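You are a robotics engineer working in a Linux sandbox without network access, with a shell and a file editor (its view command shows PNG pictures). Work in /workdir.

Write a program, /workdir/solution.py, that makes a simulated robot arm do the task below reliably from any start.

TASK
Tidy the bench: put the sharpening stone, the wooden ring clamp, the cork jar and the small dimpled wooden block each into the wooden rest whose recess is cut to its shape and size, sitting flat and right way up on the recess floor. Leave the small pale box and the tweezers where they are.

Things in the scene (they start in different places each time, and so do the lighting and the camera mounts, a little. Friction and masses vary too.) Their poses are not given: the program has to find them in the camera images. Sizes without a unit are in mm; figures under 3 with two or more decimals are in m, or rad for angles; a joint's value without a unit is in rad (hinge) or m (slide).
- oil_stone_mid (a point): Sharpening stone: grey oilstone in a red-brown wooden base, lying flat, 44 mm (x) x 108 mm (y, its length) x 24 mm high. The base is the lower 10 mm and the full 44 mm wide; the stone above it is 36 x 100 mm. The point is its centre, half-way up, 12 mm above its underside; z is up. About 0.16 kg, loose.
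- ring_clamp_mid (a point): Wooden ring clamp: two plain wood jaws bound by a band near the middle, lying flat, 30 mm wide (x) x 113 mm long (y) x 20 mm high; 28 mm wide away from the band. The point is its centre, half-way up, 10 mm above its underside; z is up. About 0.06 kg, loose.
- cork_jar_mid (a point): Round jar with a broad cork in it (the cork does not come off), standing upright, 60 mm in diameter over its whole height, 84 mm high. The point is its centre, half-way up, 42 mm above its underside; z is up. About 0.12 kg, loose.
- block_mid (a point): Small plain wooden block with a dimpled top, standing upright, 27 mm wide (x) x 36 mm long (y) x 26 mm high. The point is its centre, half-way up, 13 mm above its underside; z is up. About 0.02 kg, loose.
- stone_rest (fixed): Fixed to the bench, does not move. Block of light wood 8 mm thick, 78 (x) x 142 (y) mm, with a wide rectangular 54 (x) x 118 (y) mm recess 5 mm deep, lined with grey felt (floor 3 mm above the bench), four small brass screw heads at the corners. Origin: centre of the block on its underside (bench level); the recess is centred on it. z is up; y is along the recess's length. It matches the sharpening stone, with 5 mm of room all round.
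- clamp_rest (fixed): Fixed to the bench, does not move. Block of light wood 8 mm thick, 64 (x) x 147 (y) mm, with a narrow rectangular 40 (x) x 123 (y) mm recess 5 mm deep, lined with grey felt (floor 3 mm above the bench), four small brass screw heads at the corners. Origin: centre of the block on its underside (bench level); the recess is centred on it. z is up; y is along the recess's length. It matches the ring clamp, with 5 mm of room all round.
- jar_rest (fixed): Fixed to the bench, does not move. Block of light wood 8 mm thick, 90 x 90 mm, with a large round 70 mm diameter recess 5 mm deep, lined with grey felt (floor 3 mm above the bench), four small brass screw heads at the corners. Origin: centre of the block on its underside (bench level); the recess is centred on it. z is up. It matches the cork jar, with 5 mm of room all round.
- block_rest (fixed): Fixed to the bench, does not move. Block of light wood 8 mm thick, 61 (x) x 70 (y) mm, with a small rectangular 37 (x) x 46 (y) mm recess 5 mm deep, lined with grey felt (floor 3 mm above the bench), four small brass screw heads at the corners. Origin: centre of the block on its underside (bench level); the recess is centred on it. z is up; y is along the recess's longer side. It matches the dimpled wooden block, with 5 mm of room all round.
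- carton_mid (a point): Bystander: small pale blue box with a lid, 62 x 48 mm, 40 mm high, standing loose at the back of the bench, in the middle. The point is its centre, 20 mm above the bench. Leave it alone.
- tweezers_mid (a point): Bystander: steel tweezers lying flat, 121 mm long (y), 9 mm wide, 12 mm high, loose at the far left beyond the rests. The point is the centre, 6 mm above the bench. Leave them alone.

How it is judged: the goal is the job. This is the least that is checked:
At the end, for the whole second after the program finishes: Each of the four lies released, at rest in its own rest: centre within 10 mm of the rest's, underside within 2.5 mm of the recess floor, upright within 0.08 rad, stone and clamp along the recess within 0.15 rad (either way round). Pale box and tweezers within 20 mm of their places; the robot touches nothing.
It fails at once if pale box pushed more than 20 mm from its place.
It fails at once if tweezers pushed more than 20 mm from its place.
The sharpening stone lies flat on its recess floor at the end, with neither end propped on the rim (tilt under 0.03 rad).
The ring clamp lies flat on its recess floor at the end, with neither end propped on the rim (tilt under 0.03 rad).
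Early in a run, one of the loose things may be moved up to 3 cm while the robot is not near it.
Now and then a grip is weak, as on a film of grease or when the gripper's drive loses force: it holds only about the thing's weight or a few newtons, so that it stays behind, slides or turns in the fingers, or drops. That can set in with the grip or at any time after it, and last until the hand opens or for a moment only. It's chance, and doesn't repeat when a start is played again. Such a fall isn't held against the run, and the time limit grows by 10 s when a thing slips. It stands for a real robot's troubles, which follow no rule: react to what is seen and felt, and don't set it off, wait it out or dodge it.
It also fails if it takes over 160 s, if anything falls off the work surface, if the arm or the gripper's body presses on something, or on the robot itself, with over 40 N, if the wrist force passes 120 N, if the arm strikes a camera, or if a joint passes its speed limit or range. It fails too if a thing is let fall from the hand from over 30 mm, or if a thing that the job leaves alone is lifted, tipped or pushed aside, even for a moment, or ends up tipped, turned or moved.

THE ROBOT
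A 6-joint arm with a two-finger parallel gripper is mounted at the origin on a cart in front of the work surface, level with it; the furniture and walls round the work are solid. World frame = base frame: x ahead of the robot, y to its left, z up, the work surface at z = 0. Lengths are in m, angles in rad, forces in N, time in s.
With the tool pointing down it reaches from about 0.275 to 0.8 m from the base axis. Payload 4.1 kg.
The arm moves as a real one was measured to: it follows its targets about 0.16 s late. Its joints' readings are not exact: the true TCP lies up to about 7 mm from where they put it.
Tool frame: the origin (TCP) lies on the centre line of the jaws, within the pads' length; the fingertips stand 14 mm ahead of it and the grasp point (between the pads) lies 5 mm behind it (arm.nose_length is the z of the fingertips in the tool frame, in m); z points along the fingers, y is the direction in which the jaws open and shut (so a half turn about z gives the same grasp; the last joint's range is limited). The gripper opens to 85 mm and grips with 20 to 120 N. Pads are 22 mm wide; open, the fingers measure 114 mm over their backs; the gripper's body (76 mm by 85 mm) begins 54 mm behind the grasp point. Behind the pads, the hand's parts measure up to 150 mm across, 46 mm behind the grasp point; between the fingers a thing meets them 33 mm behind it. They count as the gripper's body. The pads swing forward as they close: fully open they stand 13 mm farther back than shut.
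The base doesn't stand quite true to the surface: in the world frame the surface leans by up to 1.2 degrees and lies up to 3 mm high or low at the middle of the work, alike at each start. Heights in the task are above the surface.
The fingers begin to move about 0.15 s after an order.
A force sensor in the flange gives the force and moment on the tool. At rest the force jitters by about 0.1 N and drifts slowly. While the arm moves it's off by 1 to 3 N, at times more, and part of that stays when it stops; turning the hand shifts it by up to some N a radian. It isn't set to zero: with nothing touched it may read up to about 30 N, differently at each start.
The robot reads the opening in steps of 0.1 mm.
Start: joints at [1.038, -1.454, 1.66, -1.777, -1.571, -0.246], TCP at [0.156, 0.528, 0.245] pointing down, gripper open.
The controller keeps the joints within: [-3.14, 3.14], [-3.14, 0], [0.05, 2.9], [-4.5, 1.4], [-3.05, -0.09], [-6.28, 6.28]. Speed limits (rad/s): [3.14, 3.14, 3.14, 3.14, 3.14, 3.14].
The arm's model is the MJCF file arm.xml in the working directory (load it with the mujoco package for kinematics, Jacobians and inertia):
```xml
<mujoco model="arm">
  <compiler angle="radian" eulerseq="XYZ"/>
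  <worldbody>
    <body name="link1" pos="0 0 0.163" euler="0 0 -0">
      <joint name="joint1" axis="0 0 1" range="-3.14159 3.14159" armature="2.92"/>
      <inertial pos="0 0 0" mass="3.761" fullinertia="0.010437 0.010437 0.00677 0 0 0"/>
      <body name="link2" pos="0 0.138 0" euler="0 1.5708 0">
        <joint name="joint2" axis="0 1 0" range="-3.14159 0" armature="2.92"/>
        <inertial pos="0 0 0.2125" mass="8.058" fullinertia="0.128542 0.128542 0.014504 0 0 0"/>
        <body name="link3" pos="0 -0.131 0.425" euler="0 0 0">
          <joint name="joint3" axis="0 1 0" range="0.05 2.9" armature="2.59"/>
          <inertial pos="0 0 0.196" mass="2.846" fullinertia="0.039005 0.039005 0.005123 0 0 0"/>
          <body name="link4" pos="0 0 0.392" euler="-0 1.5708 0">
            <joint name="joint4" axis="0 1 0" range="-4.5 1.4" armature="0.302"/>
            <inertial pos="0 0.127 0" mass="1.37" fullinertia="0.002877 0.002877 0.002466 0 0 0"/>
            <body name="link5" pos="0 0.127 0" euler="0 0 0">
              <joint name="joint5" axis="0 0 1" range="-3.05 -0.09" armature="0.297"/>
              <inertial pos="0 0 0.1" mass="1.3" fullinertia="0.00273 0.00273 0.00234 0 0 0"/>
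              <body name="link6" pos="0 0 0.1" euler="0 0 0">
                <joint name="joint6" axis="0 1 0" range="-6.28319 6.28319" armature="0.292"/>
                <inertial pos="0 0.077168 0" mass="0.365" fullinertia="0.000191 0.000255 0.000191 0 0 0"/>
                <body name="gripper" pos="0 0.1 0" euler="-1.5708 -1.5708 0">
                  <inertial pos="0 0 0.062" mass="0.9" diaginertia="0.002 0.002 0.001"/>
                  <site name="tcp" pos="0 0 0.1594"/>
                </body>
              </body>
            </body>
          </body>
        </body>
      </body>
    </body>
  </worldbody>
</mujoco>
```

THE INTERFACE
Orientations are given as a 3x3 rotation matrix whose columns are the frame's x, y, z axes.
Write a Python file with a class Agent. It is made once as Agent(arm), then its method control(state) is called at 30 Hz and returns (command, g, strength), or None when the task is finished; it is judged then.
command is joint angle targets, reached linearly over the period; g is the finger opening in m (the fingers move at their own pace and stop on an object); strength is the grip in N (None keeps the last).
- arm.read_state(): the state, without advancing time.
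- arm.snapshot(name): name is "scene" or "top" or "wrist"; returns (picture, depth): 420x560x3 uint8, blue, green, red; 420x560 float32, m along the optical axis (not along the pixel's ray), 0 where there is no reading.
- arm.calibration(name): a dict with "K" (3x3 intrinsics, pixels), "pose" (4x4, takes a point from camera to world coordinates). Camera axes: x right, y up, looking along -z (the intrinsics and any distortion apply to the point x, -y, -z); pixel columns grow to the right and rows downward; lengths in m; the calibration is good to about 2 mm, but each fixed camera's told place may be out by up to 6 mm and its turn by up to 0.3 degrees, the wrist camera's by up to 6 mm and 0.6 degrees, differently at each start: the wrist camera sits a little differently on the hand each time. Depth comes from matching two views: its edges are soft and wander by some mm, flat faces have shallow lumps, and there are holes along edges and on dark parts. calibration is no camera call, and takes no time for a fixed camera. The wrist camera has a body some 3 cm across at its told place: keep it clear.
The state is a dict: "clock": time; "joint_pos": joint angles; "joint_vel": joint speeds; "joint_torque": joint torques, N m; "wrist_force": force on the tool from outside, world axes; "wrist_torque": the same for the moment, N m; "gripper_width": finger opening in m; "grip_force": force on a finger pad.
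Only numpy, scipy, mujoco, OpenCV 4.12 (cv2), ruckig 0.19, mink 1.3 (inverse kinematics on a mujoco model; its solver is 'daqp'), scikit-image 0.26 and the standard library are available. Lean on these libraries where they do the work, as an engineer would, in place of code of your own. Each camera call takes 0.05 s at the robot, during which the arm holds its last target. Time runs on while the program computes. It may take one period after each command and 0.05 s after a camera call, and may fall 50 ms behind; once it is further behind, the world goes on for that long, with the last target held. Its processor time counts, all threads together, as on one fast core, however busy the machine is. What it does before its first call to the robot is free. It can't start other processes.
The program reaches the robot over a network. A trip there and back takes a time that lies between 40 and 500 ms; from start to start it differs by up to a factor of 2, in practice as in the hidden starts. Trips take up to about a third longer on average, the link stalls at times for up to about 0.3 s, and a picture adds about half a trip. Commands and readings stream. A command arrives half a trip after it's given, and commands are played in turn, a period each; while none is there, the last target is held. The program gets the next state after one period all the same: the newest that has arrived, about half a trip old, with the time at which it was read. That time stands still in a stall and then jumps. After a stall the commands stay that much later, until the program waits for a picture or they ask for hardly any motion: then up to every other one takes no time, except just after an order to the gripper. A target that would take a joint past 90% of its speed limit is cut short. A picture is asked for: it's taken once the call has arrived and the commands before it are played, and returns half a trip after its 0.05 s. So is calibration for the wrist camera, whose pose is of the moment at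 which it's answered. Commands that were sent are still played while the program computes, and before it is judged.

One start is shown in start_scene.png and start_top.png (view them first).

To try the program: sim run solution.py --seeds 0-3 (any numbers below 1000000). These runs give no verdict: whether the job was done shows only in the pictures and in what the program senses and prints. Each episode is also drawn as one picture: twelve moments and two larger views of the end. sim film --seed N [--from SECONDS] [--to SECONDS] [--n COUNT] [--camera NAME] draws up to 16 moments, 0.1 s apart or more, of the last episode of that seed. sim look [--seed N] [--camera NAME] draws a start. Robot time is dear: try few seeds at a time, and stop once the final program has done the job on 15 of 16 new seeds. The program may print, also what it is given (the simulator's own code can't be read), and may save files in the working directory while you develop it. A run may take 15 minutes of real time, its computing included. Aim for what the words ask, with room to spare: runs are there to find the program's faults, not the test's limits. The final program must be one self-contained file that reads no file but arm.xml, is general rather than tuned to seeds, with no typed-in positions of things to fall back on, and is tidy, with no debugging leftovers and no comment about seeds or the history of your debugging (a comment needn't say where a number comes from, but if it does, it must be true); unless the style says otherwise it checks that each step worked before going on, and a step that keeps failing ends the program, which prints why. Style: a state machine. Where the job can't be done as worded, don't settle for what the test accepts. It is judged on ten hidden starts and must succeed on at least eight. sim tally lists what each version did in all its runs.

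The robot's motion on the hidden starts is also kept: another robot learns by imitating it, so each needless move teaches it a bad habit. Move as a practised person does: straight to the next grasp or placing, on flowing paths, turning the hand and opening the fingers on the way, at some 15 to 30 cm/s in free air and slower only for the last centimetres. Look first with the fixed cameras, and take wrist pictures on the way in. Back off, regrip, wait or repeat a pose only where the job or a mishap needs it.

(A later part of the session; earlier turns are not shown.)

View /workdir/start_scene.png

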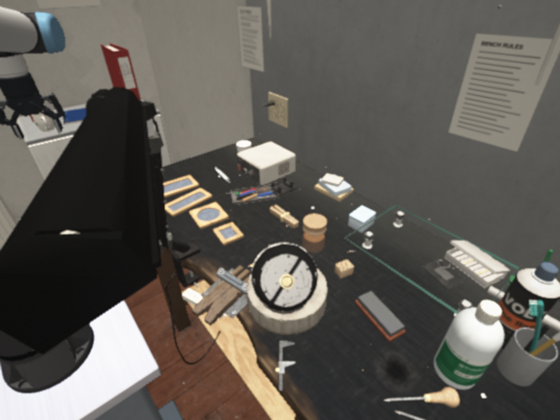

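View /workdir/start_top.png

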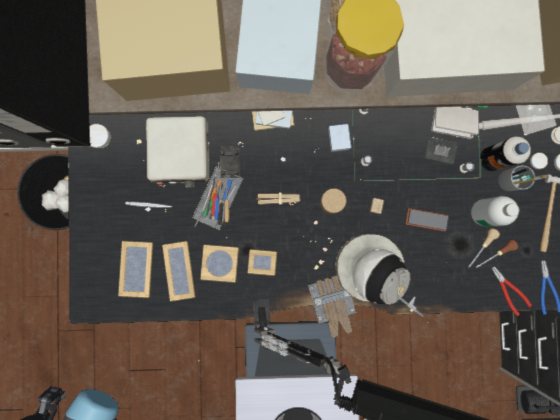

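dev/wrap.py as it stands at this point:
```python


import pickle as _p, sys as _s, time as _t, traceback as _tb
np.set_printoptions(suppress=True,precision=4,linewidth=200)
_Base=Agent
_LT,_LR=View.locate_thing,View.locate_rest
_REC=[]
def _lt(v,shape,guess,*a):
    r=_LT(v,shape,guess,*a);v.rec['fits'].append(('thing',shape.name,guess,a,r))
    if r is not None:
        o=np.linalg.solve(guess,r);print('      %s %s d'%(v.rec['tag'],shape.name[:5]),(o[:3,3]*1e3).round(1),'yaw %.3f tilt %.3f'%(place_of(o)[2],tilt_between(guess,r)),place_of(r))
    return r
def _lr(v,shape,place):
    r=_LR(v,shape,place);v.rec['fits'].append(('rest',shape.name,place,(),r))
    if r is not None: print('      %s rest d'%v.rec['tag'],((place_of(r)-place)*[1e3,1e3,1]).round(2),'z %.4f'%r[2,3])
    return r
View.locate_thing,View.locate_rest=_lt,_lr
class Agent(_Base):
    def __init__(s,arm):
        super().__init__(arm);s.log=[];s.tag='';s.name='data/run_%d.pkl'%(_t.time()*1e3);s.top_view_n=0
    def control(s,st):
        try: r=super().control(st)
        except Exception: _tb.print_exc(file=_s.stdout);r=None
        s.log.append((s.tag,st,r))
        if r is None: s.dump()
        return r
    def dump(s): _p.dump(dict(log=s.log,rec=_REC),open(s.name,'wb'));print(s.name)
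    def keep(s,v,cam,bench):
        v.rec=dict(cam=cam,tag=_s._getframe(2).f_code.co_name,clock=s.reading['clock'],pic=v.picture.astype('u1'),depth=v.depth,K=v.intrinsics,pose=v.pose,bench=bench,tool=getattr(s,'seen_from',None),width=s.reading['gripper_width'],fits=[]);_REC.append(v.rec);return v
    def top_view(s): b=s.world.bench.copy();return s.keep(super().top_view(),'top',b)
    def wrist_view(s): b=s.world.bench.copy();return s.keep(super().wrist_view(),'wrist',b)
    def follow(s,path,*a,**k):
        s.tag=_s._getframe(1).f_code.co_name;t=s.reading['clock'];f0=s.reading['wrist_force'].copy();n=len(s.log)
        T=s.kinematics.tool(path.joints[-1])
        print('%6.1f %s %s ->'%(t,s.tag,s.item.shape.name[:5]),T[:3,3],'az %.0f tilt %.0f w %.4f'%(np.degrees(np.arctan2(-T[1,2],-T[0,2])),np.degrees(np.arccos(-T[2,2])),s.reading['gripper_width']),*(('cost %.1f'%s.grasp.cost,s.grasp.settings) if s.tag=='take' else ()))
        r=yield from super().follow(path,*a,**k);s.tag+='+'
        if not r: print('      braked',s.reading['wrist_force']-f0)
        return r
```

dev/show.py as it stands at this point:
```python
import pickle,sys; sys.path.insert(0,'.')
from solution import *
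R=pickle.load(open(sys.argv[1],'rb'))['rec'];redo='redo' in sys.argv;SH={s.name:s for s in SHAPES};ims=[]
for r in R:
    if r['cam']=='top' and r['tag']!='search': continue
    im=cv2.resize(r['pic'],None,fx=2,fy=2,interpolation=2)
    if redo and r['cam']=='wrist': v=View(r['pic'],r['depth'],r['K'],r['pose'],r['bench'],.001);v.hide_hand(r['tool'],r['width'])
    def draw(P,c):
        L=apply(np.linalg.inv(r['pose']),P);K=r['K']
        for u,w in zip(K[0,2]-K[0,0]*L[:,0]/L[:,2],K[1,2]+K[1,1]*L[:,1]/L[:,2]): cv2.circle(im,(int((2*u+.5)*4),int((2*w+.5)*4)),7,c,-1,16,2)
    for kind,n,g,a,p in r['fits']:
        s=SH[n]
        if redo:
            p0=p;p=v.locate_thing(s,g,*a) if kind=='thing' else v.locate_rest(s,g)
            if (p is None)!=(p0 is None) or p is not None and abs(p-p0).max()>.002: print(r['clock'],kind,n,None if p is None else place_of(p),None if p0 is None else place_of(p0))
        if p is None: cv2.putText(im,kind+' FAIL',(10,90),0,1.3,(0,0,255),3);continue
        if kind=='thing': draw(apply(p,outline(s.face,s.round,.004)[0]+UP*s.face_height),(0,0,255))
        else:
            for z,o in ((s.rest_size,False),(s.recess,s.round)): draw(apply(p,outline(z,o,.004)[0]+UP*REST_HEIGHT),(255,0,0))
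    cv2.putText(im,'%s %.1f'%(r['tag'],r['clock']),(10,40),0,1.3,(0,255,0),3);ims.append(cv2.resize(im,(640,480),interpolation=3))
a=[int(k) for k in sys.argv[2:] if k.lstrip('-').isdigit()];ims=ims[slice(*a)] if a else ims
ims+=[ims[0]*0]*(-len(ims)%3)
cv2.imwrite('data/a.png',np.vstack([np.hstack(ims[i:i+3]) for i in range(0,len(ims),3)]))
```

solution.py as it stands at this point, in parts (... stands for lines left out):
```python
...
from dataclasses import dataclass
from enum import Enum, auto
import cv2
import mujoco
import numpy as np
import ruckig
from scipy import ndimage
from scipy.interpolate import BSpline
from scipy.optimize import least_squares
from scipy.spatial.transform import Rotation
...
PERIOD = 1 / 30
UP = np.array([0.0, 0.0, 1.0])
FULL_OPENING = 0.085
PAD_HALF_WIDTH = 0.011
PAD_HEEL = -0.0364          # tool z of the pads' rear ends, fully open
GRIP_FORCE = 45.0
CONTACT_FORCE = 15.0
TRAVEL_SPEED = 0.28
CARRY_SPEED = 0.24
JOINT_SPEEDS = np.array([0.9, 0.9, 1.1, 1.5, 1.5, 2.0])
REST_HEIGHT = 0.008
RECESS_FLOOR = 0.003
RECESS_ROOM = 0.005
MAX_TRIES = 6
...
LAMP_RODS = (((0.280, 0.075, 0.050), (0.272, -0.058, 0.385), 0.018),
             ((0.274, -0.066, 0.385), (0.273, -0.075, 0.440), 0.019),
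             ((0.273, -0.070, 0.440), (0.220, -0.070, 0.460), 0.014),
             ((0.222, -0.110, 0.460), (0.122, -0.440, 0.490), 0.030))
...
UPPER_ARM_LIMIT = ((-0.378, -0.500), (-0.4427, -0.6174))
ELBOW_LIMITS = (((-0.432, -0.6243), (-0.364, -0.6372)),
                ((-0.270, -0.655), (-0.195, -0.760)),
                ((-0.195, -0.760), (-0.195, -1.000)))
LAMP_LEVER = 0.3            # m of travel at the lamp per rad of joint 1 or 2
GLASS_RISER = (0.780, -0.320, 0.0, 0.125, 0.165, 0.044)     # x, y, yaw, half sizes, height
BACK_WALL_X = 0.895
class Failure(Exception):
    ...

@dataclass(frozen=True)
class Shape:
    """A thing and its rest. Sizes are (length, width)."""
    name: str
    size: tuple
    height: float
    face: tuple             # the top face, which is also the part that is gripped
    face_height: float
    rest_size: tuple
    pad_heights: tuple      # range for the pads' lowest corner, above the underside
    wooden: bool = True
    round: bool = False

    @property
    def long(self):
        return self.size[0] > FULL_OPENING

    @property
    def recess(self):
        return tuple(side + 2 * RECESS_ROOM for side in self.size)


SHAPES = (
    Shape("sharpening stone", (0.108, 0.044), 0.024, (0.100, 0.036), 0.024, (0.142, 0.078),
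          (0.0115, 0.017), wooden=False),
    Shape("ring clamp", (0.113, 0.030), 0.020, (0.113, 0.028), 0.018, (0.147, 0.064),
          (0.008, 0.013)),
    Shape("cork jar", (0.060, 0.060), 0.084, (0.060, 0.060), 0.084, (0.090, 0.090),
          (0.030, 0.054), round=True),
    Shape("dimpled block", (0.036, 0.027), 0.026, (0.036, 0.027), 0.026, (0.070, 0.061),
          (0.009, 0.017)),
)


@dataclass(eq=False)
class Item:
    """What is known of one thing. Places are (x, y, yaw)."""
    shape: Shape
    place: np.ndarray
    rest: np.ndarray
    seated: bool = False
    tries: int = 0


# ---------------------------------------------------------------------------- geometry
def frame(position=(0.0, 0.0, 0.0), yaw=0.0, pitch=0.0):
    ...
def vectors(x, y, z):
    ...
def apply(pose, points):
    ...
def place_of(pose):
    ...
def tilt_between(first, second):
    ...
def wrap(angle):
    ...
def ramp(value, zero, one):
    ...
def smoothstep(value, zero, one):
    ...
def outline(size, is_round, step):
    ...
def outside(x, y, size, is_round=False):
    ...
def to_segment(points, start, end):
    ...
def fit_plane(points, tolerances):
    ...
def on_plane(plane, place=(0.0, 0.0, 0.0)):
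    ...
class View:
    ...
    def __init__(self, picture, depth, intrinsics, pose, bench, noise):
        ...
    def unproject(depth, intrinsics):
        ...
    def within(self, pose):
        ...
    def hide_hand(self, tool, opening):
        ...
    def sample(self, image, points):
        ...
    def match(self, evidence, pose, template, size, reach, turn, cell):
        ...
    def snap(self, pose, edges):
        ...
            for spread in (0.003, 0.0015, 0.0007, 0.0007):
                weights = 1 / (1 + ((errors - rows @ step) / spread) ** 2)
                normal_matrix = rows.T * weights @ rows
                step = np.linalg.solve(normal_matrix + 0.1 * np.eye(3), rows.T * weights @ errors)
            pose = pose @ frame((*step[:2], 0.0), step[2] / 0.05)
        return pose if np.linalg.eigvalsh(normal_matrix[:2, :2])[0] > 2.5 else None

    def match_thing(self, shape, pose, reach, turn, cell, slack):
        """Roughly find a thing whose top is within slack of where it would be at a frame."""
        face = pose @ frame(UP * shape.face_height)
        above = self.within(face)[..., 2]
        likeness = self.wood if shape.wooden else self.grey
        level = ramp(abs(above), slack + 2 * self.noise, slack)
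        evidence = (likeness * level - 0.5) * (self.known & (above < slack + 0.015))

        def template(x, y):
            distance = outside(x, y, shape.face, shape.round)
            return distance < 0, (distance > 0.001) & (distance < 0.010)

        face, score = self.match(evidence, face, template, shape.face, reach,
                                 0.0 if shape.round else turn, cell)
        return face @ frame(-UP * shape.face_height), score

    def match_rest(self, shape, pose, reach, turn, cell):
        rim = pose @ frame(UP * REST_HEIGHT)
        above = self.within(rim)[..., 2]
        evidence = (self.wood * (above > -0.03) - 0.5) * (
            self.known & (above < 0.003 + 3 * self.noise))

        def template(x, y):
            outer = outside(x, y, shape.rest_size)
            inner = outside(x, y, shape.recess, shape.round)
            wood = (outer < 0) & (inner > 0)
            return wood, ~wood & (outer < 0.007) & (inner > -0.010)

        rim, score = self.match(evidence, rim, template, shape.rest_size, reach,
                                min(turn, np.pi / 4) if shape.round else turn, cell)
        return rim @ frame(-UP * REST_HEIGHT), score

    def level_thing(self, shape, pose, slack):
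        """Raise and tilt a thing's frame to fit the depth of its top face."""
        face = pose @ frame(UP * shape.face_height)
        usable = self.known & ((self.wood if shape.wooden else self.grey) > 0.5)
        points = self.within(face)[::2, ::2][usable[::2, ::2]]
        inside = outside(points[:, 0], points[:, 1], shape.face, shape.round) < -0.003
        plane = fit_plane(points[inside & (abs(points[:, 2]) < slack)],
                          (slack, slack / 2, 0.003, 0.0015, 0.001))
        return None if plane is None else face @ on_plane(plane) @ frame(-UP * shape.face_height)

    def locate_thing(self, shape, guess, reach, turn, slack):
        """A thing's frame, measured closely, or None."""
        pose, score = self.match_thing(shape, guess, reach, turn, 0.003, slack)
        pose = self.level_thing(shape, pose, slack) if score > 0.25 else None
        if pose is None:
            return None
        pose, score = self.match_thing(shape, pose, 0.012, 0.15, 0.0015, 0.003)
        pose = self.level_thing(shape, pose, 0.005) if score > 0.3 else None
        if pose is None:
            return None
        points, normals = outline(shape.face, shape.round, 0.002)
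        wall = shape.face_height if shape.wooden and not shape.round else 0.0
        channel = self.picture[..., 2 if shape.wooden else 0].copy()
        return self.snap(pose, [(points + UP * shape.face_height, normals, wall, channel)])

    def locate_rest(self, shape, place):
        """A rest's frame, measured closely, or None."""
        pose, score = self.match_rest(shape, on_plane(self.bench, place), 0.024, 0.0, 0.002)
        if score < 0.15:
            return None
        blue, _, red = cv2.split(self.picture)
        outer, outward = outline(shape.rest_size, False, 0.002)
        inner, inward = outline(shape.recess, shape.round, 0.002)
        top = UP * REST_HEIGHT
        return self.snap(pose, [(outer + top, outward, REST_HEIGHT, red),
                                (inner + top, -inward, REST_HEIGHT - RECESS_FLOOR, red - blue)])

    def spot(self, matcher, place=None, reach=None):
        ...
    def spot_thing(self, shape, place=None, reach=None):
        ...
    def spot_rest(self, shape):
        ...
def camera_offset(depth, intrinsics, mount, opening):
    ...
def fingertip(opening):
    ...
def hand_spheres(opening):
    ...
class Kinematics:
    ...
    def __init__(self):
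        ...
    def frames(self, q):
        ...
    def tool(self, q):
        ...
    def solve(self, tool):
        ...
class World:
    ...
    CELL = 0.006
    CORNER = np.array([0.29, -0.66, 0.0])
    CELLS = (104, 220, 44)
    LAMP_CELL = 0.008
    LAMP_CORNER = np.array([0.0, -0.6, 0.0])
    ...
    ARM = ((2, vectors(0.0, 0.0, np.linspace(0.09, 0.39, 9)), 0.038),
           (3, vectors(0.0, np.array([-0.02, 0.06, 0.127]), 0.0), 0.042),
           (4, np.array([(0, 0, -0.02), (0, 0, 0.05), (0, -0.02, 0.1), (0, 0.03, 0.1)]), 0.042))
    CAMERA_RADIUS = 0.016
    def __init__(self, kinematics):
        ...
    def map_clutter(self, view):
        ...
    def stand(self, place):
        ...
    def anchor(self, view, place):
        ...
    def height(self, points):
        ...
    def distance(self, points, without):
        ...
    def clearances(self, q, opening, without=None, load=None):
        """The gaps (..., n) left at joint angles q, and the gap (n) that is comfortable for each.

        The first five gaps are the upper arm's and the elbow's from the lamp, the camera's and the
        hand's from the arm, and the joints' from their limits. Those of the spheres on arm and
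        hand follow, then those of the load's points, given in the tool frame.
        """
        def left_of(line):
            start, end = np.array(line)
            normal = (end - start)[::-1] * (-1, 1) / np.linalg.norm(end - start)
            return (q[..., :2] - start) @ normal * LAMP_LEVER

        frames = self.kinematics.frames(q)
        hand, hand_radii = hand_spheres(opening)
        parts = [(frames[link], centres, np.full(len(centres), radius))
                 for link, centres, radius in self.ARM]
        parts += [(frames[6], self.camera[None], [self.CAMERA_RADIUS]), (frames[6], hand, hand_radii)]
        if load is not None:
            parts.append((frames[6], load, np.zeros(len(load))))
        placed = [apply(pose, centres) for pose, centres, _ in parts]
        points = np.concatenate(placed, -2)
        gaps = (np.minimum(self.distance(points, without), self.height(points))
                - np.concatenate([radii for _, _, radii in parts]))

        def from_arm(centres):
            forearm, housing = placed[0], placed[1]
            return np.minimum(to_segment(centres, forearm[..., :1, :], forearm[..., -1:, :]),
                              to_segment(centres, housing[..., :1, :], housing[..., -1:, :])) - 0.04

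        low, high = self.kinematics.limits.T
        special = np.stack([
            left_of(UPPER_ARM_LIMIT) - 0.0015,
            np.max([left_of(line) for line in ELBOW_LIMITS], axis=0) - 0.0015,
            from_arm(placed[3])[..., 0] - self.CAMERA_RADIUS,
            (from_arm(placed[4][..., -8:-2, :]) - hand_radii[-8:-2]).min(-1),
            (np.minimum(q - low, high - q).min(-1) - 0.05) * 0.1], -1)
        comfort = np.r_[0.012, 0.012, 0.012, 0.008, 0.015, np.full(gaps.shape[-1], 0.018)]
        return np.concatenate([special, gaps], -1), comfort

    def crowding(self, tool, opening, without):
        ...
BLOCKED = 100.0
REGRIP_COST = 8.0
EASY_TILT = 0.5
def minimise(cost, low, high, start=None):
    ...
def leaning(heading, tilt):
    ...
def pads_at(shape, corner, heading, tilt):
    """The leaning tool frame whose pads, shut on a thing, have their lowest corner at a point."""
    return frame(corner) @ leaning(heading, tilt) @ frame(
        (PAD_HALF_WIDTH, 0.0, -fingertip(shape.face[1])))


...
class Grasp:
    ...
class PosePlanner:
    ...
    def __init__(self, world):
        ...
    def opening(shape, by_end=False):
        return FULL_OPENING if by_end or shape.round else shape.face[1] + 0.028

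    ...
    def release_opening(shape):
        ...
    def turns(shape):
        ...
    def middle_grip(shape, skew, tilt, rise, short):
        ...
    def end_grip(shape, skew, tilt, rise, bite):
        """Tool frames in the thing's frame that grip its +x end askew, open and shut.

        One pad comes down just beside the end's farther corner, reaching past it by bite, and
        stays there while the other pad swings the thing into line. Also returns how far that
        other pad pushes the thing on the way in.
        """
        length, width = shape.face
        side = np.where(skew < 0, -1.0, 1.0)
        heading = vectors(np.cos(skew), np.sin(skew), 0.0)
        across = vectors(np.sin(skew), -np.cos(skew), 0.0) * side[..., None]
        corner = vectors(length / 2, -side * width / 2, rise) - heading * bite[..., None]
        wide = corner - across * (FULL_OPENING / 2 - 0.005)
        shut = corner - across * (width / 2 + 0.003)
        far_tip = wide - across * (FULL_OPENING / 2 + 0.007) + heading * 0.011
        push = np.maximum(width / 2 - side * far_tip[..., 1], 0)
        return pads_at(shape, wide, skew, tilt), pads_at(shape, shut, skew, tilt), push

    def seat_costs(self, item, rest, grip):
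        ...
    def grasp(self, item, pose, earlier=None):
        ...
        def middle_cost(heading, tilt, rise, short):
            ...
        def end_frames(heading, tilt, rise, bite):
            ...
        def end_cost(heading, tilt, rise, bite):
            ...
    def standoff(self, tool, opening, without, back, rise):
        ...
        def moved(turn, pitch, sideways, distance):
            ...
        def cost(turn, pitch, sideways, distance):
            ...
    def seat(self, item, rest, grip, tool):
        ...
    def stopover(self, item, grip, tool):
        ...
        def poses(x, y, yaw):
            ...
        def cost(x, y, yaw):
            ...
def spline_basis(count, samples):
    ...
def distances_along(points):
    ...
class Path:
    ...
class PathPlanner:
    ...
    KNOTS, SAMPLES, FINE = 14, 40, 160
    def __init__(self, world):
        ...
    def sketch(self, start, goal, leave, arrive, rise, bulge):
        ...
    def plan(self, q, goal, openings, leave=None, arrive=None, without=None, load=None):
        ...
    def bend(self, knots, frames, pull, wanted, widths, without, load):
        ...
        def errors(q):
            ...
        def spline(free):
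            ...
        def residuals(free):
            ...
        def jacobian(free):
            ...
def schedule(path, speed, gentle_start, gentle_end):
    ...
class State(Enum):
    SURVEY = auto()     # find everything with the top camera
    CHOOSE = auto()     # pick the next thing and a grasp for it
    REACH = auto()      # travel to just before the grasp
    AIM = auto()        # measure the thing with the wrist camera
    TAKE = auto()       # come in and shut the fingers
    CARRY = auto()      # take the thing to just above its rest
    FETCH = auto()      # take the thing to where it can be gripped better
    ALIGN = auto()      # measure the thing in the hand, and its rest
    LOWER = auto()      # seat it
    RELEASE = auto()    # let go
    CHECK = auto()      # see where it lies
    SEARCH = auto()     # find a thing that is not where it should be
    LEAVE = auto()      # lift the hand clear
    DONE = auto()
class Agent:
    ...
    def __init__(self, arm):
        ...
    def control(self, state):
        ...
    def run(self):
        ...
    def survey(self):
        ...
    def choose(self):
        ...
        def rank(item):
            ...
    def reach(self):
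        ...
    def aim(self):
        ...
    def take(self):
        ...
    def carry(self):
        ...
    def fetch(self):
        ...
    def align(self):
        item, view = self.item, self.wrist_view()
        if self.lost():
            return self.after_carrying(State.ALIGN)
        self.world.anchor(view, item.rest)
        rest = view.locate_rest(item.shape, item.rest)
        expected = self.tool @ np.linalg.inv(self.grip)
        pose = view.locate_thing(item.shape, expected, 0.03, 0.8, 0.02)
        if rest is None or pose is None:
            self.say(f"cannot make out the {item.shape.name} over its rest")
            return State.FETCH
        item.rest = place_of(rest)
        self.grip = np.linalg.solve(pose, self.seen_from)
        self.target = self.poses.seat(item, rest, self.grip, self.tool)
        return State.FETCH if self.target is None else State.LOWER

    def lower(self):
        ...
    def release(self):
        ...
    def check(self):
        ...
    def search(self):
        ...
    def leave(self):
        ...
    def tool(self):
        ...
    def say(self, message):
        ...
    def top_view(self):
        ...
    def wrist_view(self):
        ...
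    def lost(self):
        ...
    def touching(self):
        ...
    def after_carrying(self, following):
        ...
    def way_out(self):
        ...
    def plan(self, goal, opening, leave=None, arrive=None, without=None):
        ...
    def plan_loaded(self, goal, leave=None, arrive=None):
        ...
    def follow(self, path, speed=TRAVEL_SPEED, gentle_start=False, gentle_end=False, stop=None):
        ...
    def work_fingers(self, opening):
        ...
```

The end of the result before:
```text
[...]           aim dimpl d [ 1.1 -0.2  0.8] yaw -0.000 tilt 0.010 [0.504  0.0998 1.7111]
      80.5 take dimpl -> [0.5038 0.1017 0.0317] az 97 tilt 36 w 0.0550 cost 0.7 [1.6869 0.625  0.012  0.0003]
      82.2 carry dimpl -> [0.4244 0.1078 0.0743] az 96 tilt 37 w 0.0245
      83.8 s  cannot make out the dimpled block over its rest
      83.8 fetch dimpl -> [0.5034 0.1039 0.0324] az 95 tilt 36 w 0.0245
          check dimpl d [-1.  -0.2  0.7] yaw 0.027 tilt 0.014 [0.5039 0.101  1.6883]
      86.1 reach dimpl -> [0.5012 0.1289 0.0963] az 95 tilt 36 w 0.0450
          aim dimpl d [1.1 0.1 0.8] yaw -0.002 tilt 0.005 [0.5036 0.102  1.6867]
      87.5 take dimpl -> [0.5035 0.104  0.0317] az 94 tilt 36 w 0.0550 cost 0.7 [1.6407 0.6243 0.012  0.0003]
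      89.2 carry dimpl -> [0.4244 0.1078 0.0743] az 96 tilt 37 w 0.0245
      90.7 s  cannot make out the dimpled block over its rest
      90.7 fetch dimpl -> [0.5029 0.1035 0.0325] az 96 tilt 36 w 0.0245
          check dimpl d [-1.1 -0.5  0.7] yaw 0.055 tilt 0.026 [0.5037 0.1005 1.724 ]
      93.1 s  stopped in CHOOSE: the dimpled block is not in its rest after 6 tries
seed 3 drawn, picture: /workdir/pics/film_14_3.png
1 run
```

```bash
cd /workdir; wc -l solution.py; ls -la data/run_*; python - <<'E'
import pickle,glob,os
f=glob.glob('data/run_*')[0]
u=pickle._Unpickler(open(f,'rb'))
try: u.load()
except Exception as e: print(repr(e))
R=[v for v in u.memo.values() if isinstance(v,dict) and 'fits' in v]
L=[v for v in u.memo.values() if isinstance(v,list) and len(v)>500][0]
print(len(R),len(L));os.remove(f);os.makedirs('data/r0');pickle.dump(L,open('data/r0/log.pkl','wb'))
for i,r in enumerate(R): pickle.dump(r,open('data/r0/v%03d.pkl'%i,'wb'))
s=open('dev/wrap.py').read()
s=s.replace("s.name='data/run_%d.pkl'%(_t.time()*1e3);s.top_view_n=0","s.name='data/r%d'%(_t.time()*1e3%1e8);_o.makedirs(s.name);print(s.name)").replace("import pickle as _p,","import os as _o, pickle as _p,")
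s=s.replace("    def dump(s): _p.dump(dict(log=s.log,rec=_REC),open(s.name,'wb'));print(s.name)","""    def dump(s):
        _p.dump(s.log,open(s.name+'/log.pkl','wb'));s.flush()
    def flush(s):
        for i,r in enumerate(_REC):
            if r is not None: _p.dump(r,open(s.name+'/v%03d.pkl'%i,'wb'));_REC[i]=None""")
s=s.replace("        s.tag=_s._getframe(1)","        s.flush();s.tag=_s._getframe(1)")
open('dev/wrap.py','w').write(s)
s=open('dev/show.py').read()
s=s.replace("pickle.load(open(sys.argv[1],'rb'))['rec']","[pickle.load(open(f,'rb')) for f in sorted(glob.glob(sys.argv[1]+'/v*'))]").replace("import pickle,sys","import pickle,sys,glob")
open('dev/show.py','w').write(s)
E
python dev/show.py data/r0 0 9
```

View /workdir/data/a.png

```text
1309 solution.py
-rw-r--r-- 1 agent agent 67108864 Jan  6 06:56 data/run_1799218265205.pkl
EOFError()
40 2213
```

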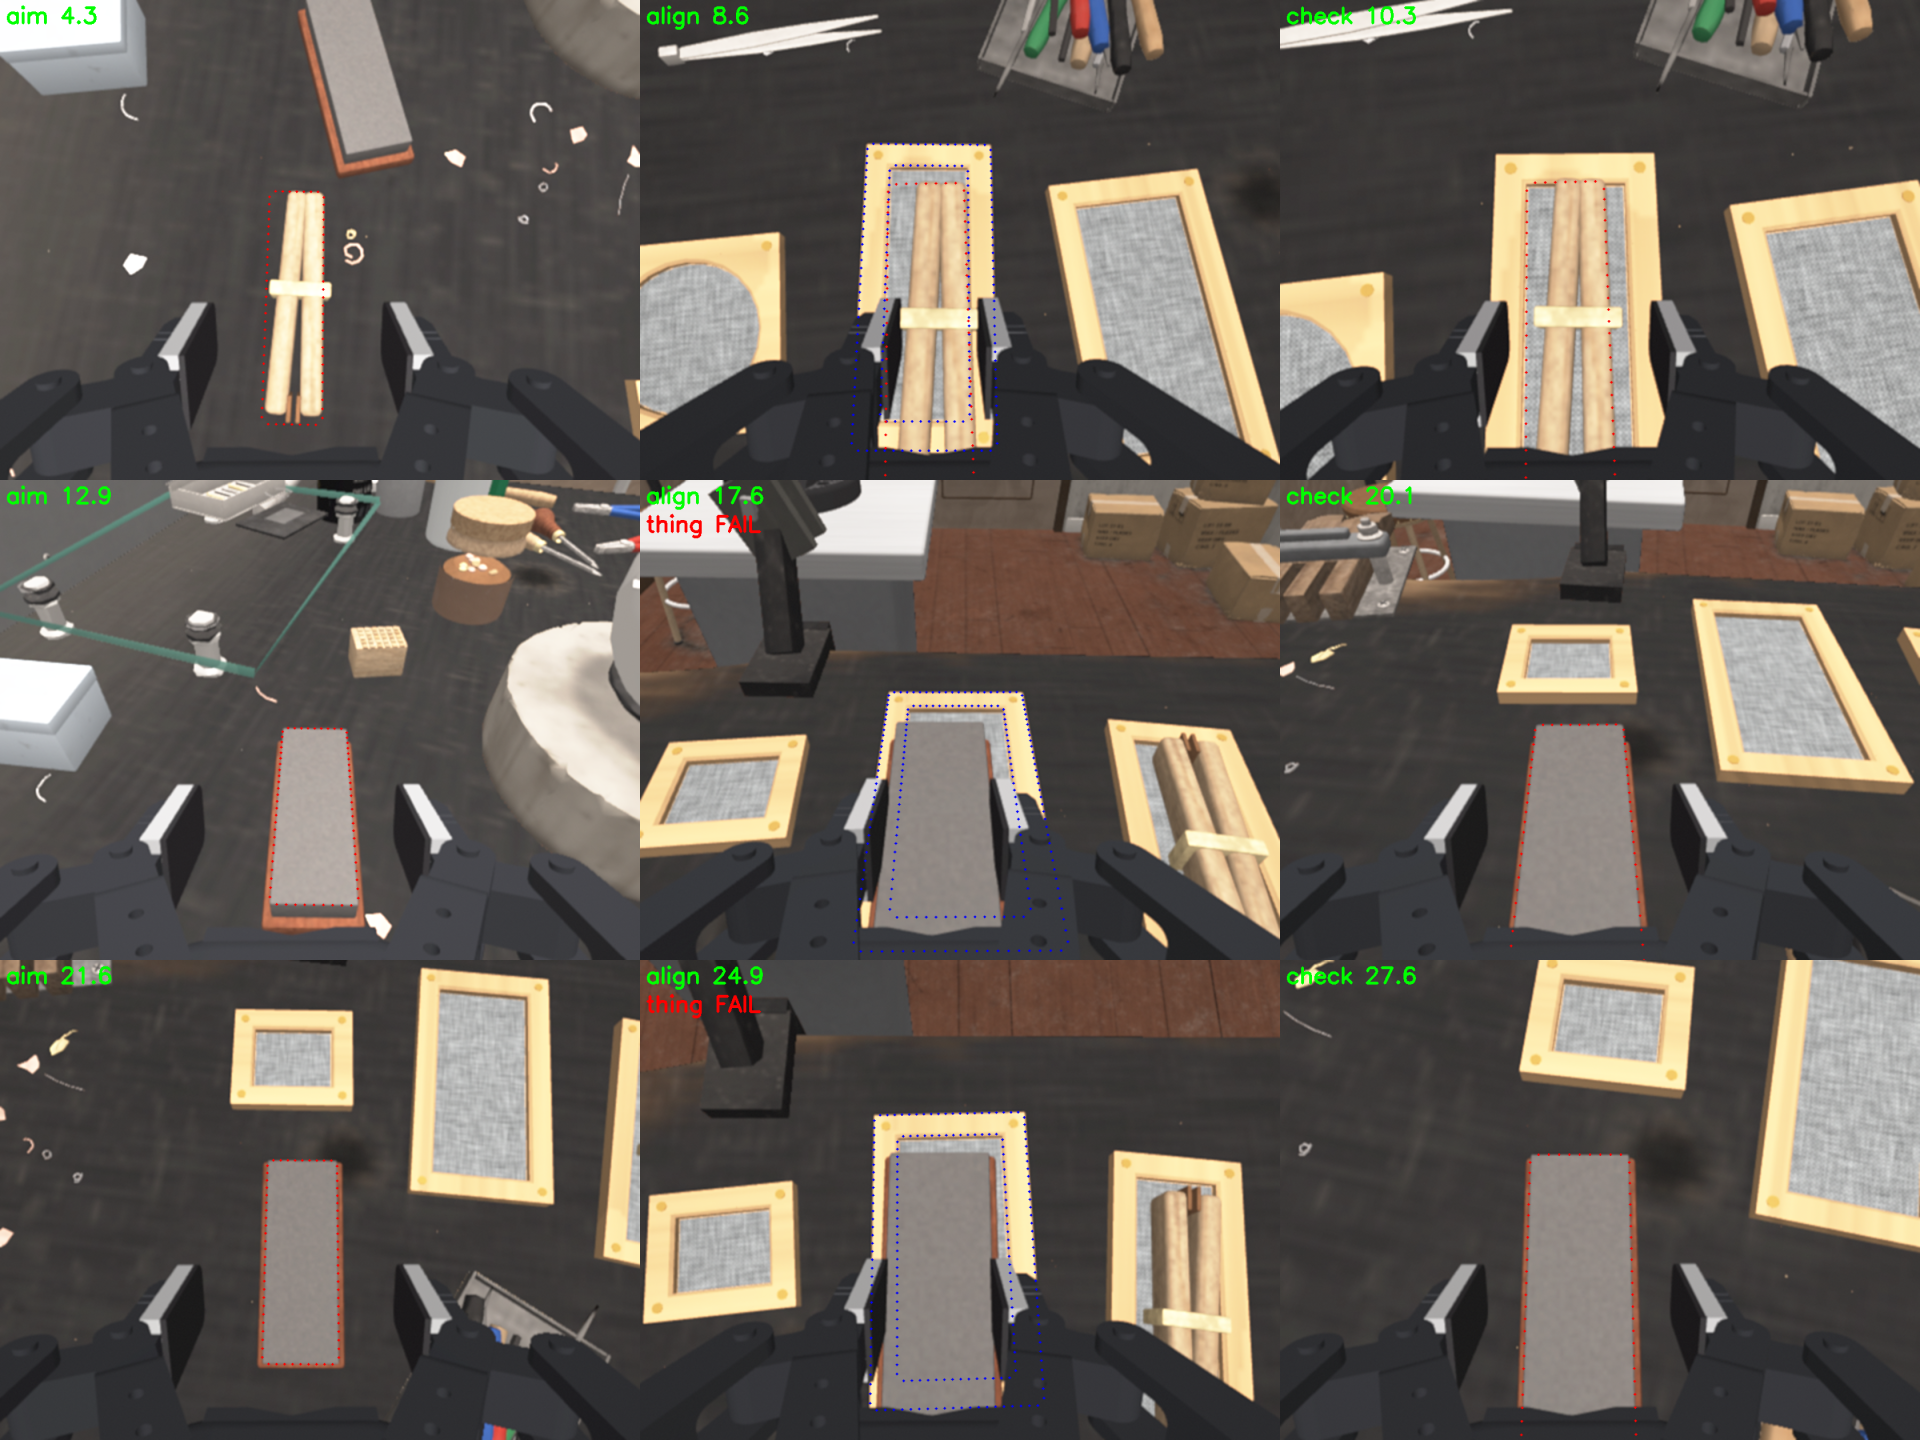

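```bash
cd /workdir; cat > dev/orth.py <<'E'
import pickle,sys,glob; sys.path.insert(0,'.')
from solution import *
R=[pickle.load(open(f,'rb')) for f in sorted(glob.glob(sys.argv[1]+'/v*'))];R=[r for r in R if r['cam']=='wrist'];SH={s.name:s for s in SHAPES};ims=[]
for i in map(int,sys.argv[2:]):
    r=R[i];v=View(r['pic'],r['depth'],r['K'],r['pose'],r['bench'],.001);v.hide_hand(r['tool'],r['width'])
    kind,n,g,a,p=[f for f in r['fits'] if f[0]=='thing'][0];s=SH[n];p=(g if p is None else p)@frame(UP*s.face_height)
    P=apply(p,vectors(np.arange(-.07,.07,.00025)[:,None],np.arange(-.035,.035,.00025),0.))
    im=v.sample(v.picture,P)[0].astype('u1');h=cv2.applyColorMap((ramp(v.sample(v.within(p)[...,2].copy(),P)[0],-.008,.008)*255).astype('u1'),cv2.COLORMAP_TURBO);h[v.sample(v.known,P)[0]<.5]=0
    o=np.vstack([im,h]);o[::40,::2]=255;o[::2,20::40]=255;ims.append(o)
cv2.imwrite('data/a.png',np.hstack(ims))
E
python dev/orth.py data/r0 0 1 2 4 18 19 22
```

View /workdir/data/a.png

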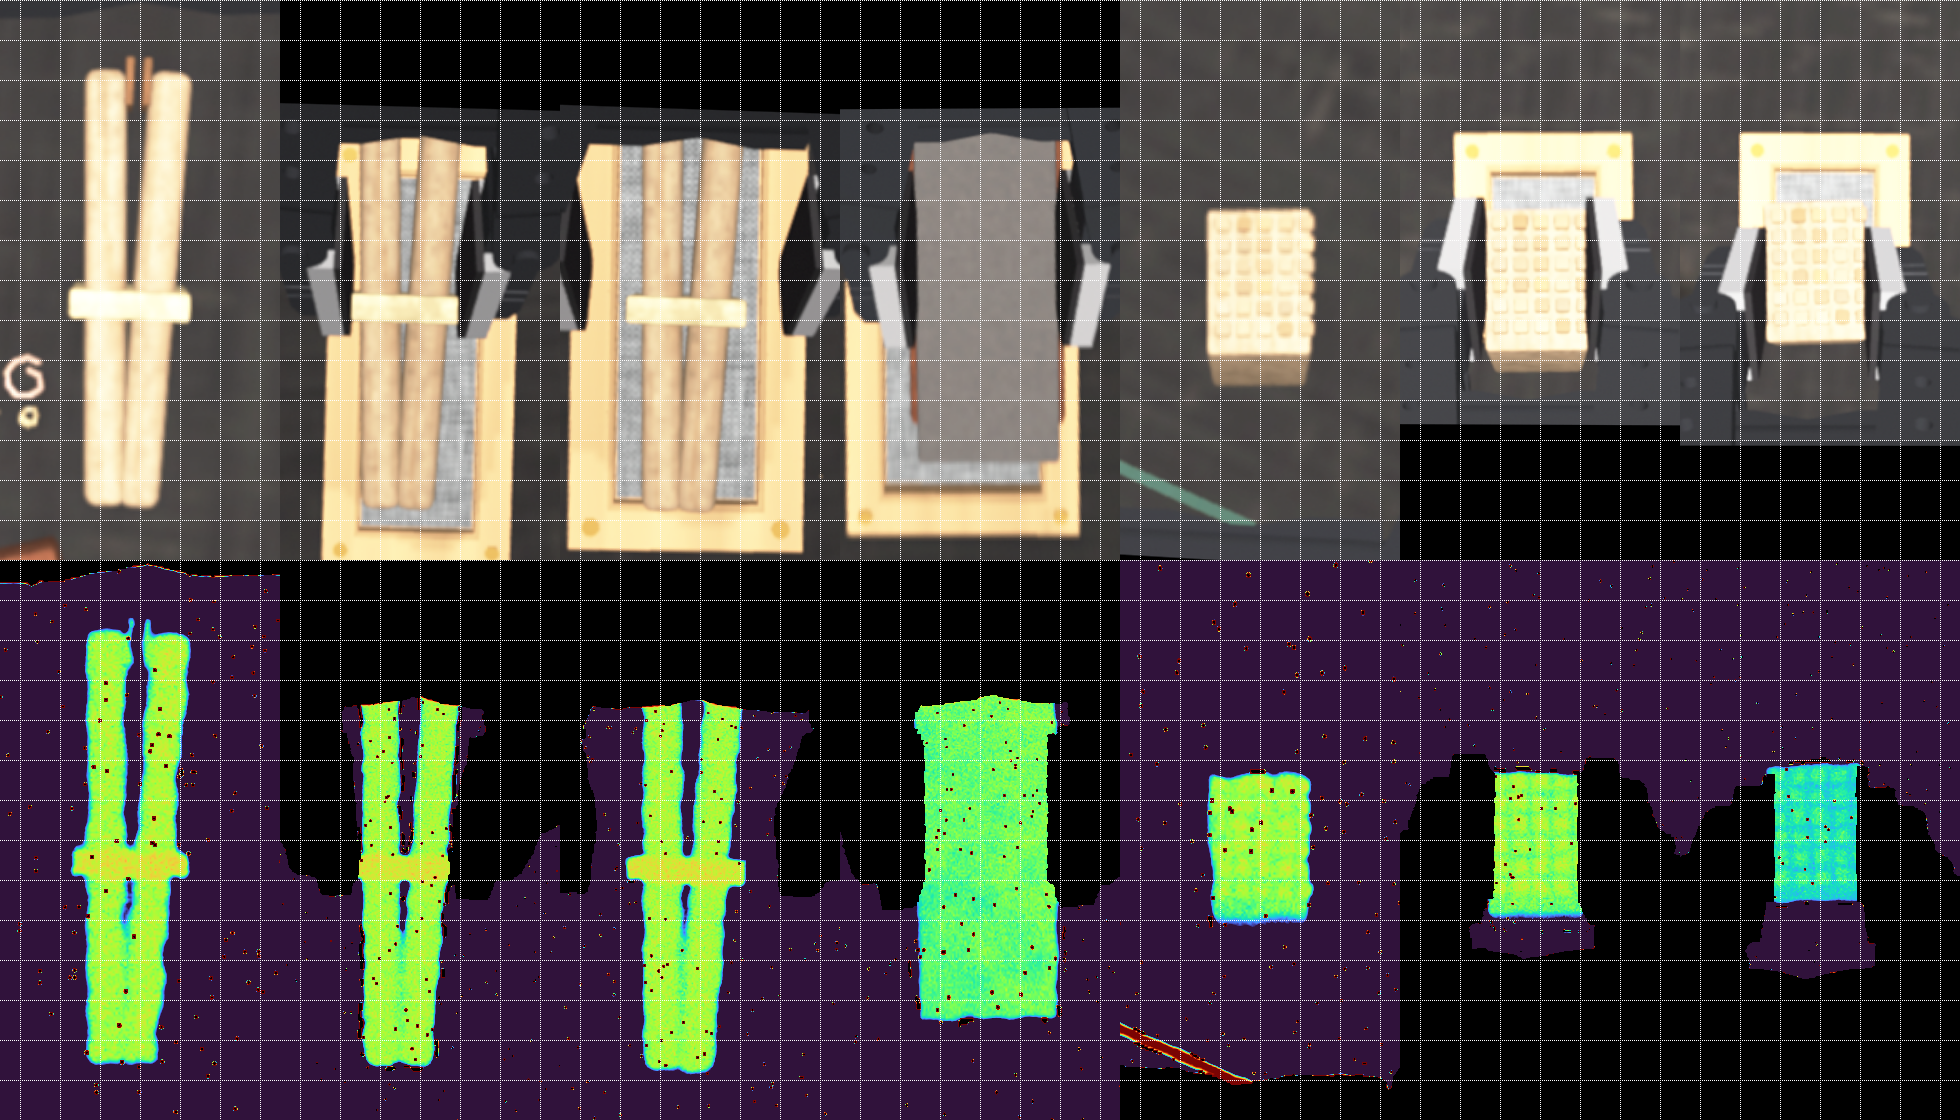

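```bash
cd /workdir; cat > dev/ed.py <<'E'
def edit(pairs,f='/workdir/solution.py'):
    s=open(f).read()
    for a,b in pairs:
        if isinstance(a,tuple):
            i=s.index(a[0]);j=s.index(a[1],i);s=s[:i]+b+s[j:]
        else:
            assert a in s,a
            s=s.replace(a,b)
    open(f,'w').write(s)
E
python - <<'E'
import sys;sys.path.insert(0,'/workdir/dev')
from ed import edit
edit([
("shape.face[1]","shape.grip_width"),
("length, width = shape.face\n","length, width = shape.face[0], shape.grip_width\n"),
("""    face: tuple             # the top face, which is also the part that is gripped
    face_height: float
    rest_size: tuple
""","""    face: tuple             # the top face
    face_height: float
    rest_size: tuple
    grip_width: float
"""),
("""    round: bool = False

""","""    round: bool = False
    taper: float = 0.0      # share of its width that the top face loses per m towards +x
    face_shift: float = 0.0

    def off_face(self, x, y):
        \"\"\"How far points lie outside the top face; negative within it.\"\"\"
        x = x - self.face_shift
        return outside(x, y / np.maximum(1 - self.taper * x, 0.5), self.face, self.round)

"""),
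(("SHAPES = (","@dataclass(eq"),'''SHAPES = (
    Shape("sharpening stone", size=(0.108, 0.044), height=0.024, face=(0.100, 0.036),
          face_height=0.0243, rest_size=(0.142, 0.078), grip_width=0.036,
          pad_heights=(0.0115, 0.017), wooden=False),
    Shape("ring clamp", size=(0.113, 0.030), height=0.020, face=(0.1095, 0.0225),
          face_height=0.019, rest_size=(0.147, 0.064), grip_width=0.028,
          pad_heights=(0.008, 0.013), taper=3.25, face_shift=0.002),
    Shape("cork jar", size=(0.060, 0.060), height=0.084, face=(0.060, 0.060),
          face_height=0.084, rest_size=(0.090, 0.090), grip_width=0.060,
          pad_heights=(0.030, 0.054), round=True),
    Shape("dimpled block", size=(0.036, 0.027), height=0.026, face=(0.036, 0.027),
          face_height=0.0266, rest_size=(0.070, 0.061), grip_width=0.027,
          pad_heights=(0.009, 0.017)),
)


'''),
(("    def match_thing(","    def match_rest"),'''    def match_thing(self, shape, pose, reach, turn, cell, slack, by_colour=True):
        """Find a thing whose top is within slack of where it would be at a frame."""
        face = pose @ frame(UP * shape.face_height)
        above = self.within(face)[..., 2]
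        likeness = ramp(abs(above), slack + 2 * self.noise, slack)
        if by_colour:
            likeness *= self.wood if shape.wooden else self.grey
        evidence = (likeness - 0.5) * (self.known & (above < slack + 0.015))

        def template(x, y):
            distance = shape.off_face(x, y)
            inside = ramp(distance, cell / 2, -cell / 2)
            return inside, (1 - inside) * (distance < 0.007 + cell)

        face, score = self.match(evidence, face, template, shape.face, reach,
                                 0.0 if shape.round else turn, cell)
        return face @ frame(-UP * shape.face_height), score

'''),
(("    def level_thing(","    def locate_rest"),'''    def level_thing(self, shape, pose, slack):
        """Raise and tilt a thing's frame to fit the depth of its top face."""
        face = pose @ frame(UP * shape.face_height)
        points = self.within(face)[::2, ::2][self.known[::2, ::2]]
        points = points[abs(points[:, 2]) < slack]
        plane = fit_plane(points[shape.off_face(points[:, 0], points[:, 1]) < -0.002],
                          (slack, slack / 2, 0.003, 0.0015, 0.001))
        return pose if plane is None else face @ on_plane(plane) @ frame(-UP * shape.face_height)

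    def locate_thing(self, shape, guess, reach, turn, slack):
        """A thing's frame, measured closely, or None."""
        pose, score = self.match_thing(shape, guess, reach, turn, 0.003, slack)
        if score < 0.25:
            return None
        pose = self.level_thing(shape, pose, slack)
        pose, _ = max((self.match_thing(shape, pose @ frame(yaw=flip), 0.012, 0.15, 0.0015, 0.0025,
                                        by_colour=False)
                       for flip in ((0.0, np.pi) if shape.taper else (0.0,))), key=lambda fit: fit[1])
        pose = self.level_thing(shape, pose, 0.005)
        pose, score = self.match_thing(shape, pose, 0.003, 0.04, 0.0007, 0.0025, by_colour=False)
        return pose if score > 0.45 else None

'''),
("""        self.grip = np.linalg.solve(pose, self.seen_from)
""","""        held = np.linalg.solve(self.seen_from, pose)
        if not item.shape.long:     # the pads hide its sides, but they also centre it
            held[1, 3] = -held[1, 2] * self.grip[2, 3]
        self.grip = np.linalg.inv(held)
"""),
("np.full(gaps.shape[-1], 0.018)]","np.full(9, 0.013),\n                        np.full(gaps.shape[-1] - 9, 0.018)]"),
])
E
cat > dev/redo.py <<'E'
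import pickle,sys,glob,time; sys.path.insert(0,'.')
from solution import *
np.set_printoptions(suppress=True,precision=1)
SH={s.name:s for s in SHAPES};M=View.match_thing;sc=[]
def m(*a,**k): r=M(*a,**k);sc.append(round(r[1],2));return r
View.match_thing=m
for d in sys.argv[1:]:
  for f in sorted(glob.glob(d+'/v*')):
    r=pickle.load(open(f,'rb'))
    if r['cam']!='wrist': continue
    t=time.process_time();v=View(r['pic'],r['depth'],r['K'],r['pose'],r['bench'],.001);v.hide_hand(r['tool'],r['width'])
    for kind,n,g,a,p in r['fits']:
        if kind=='thing':
            sc.clear();p=v.locate_thing(SH[n],g,*a);o=np.linalg.solve(g,p) if p is not None else np.eye(4)*np.nan
            print(d[5:],r['tag'],'%.1f'%r['clock'],n[:5],o[:3,3]*1e3,'yaw %.3f tilt %.3f'%(wrap(2*place_of(o)[2])/2,np.arccos(o[2,2])),sc,'cpu %.2f'%(time.process_time()-t))
E
OMP_NUM_THREADS=1 python dev/redo.py data/r0
```

```text
r0 aim 4.3 ring  [-3.6  1.4  0.3] yaw -0.046 tilt 0.010 [0.57, 0.78, 0.67, 0.79] cpu 0.41
r0 align 8.6 ring  [ 5.3 -1.8 -1.1] yaw -0.010 tilt 0.018 [0.48, 0.47, 0.48, 0.48] cpu 0.35
r0 check 10.3 ring  [ 1.6 -3.7  3.3] yaw -0.030 tilt 0.008 [0.5, 0.61, 0.58, 0.61] cpu 0.35
r0 aim 12.9 sharp [ 0.1 -3.8 -0. ] yaw -0.030 tilt 0.005 [0.86, 0.92, 0.94] cpu 0.34
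r0 align 17.6 sharp [-3.2  1.9 -1.3] yaw 0.022 tilt 0.017 [0.52, 0.54, 0.54] cpu 0.30
r0 check 20.1 sharp [-2.3 -0.  -0. ] yaw 0.014 tilt 0.002 [0.67, 0.71, 0.72] cpu 0.42
r0 aim 21.6 sharp [-1.5  0.8 -0. ] yaw 0.000 tilt 0.004 [0.89, 0.92, 0.94] cpu 0.48
r0 align 24.9 sharp [ 1.3  0.9 -1.4] yaw 0.008 tilt 0.009 [0.56, 0.58, 0.59] cpu 0.41
r0 check 27.6 sharp [0.8 0.  0. ] yaw -0.000 tilt 0.001 [0.71, 0.74, 0.76] cpu 0.40
r0 aim 28.9 sharp [-1.5 -0.  -0.1] yaw -0.000 tilt 0.002 [0.9, 0.93, 0.94] cpu 0.52
r0 align 32.3 sharp [ 0.6  1.6 -3.2] yaw 0.000 tilt 0.010 [0.56, 0.58, 0.59] cpu 0.36
r0 check 34.9 sharp [ 0.8  0.  -0. ] yaw 0.000 tilt 0.000 [0.69, 0.74, 0.75] cpu 0.27
r0 aim 36.2 sharp [-1.5  0.7 -0. ] yaw 0.000 tilt 0.001 [0.89, 0.93, 0.94] cpu 0.34
r0 align 39.6 sharp [ 0.6  1.6 -3.5] yaw 0.000 tilt 0.009 [0.57, 0.59, 0.6] cpu 0.29
r0 check 42.1 sharp [ 1.5  0.  -0. ] yaw 0.000 tilt 0.002 [0.71, 0.74, 0.75] cpu 0.28
r0 aim 43.4 sharp [-0.8  0.6 -0.1] yaw 0.000 tilt 0.003 [0.9, 0.93, 0.94] cpu 0.33
r0 align 46.7 sharp [ 0.6  1.6 -3.7] yaw -0.008 tilt 0.009 [0.57, 0.58, 0.59] cpu 0.27
r0 check 48.7 sharp [-5.2  0.   2.9] yaw -0.000 tilt 0.002 [0.72, 0.74, 0.75] cpu 0.27
r0 aim 51.6 dimpl [-2.2 -2.4  0. ] yaw 0.145 tilt 0.024 [0.58, 0.88, 0.88] cpu 0.13
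r0 align 56.2 dimpl [nan nan nan] yaw nan tilt nan [0.23] cpu 0.05
r0 check 58.5 dimpl [ 2.  -0.2  0. ] yaw -0.000 tilt 0.009 [0.78, 0.87, 0.9] cpu 0.16
r0 aim 59.9 dimpl [3.4 0.7 0.1] yaw 0.021 tilt 0.009 [0.53, 0.87, 0.89] cpu 0.13
r0 align 63.0 dimpl [nan nan nan] yaw nan tilt nan [0.22] cpu 0.05
r0 check 65.3 dimpl [-2.3 -0.2  0. ] yaw 0.013 tilt 0.009 [0.89, 0.88, 0.9] cpu 0.16
r0 aim 66.7 dimpl [ 2.  -0.3  0. ] yaw 0.002 tilt 0.011 [0.59, 0.88, 0.88] cpu 0.13
r0 align 69.9 dimpl [nan nan nan] yaw nan tilt nan [0.24] cpu 0.05
r0 check 72.4 dimpl [-0.2  0.   0. ] yaw 0.013 tilt 0.008 [0.86, 0.88, 0.89] cpu 0.16
r0 aim 73.8 dimpl [ 2.  -0.3  0.1] yaw 0.021 tilt 0.013 [0.6, 0.87, 0.88] cpu 0.13
r0 align 76.9 dimpl [nan nan nan] yaw nan tilt nan [0.23] cpu 0.05
```

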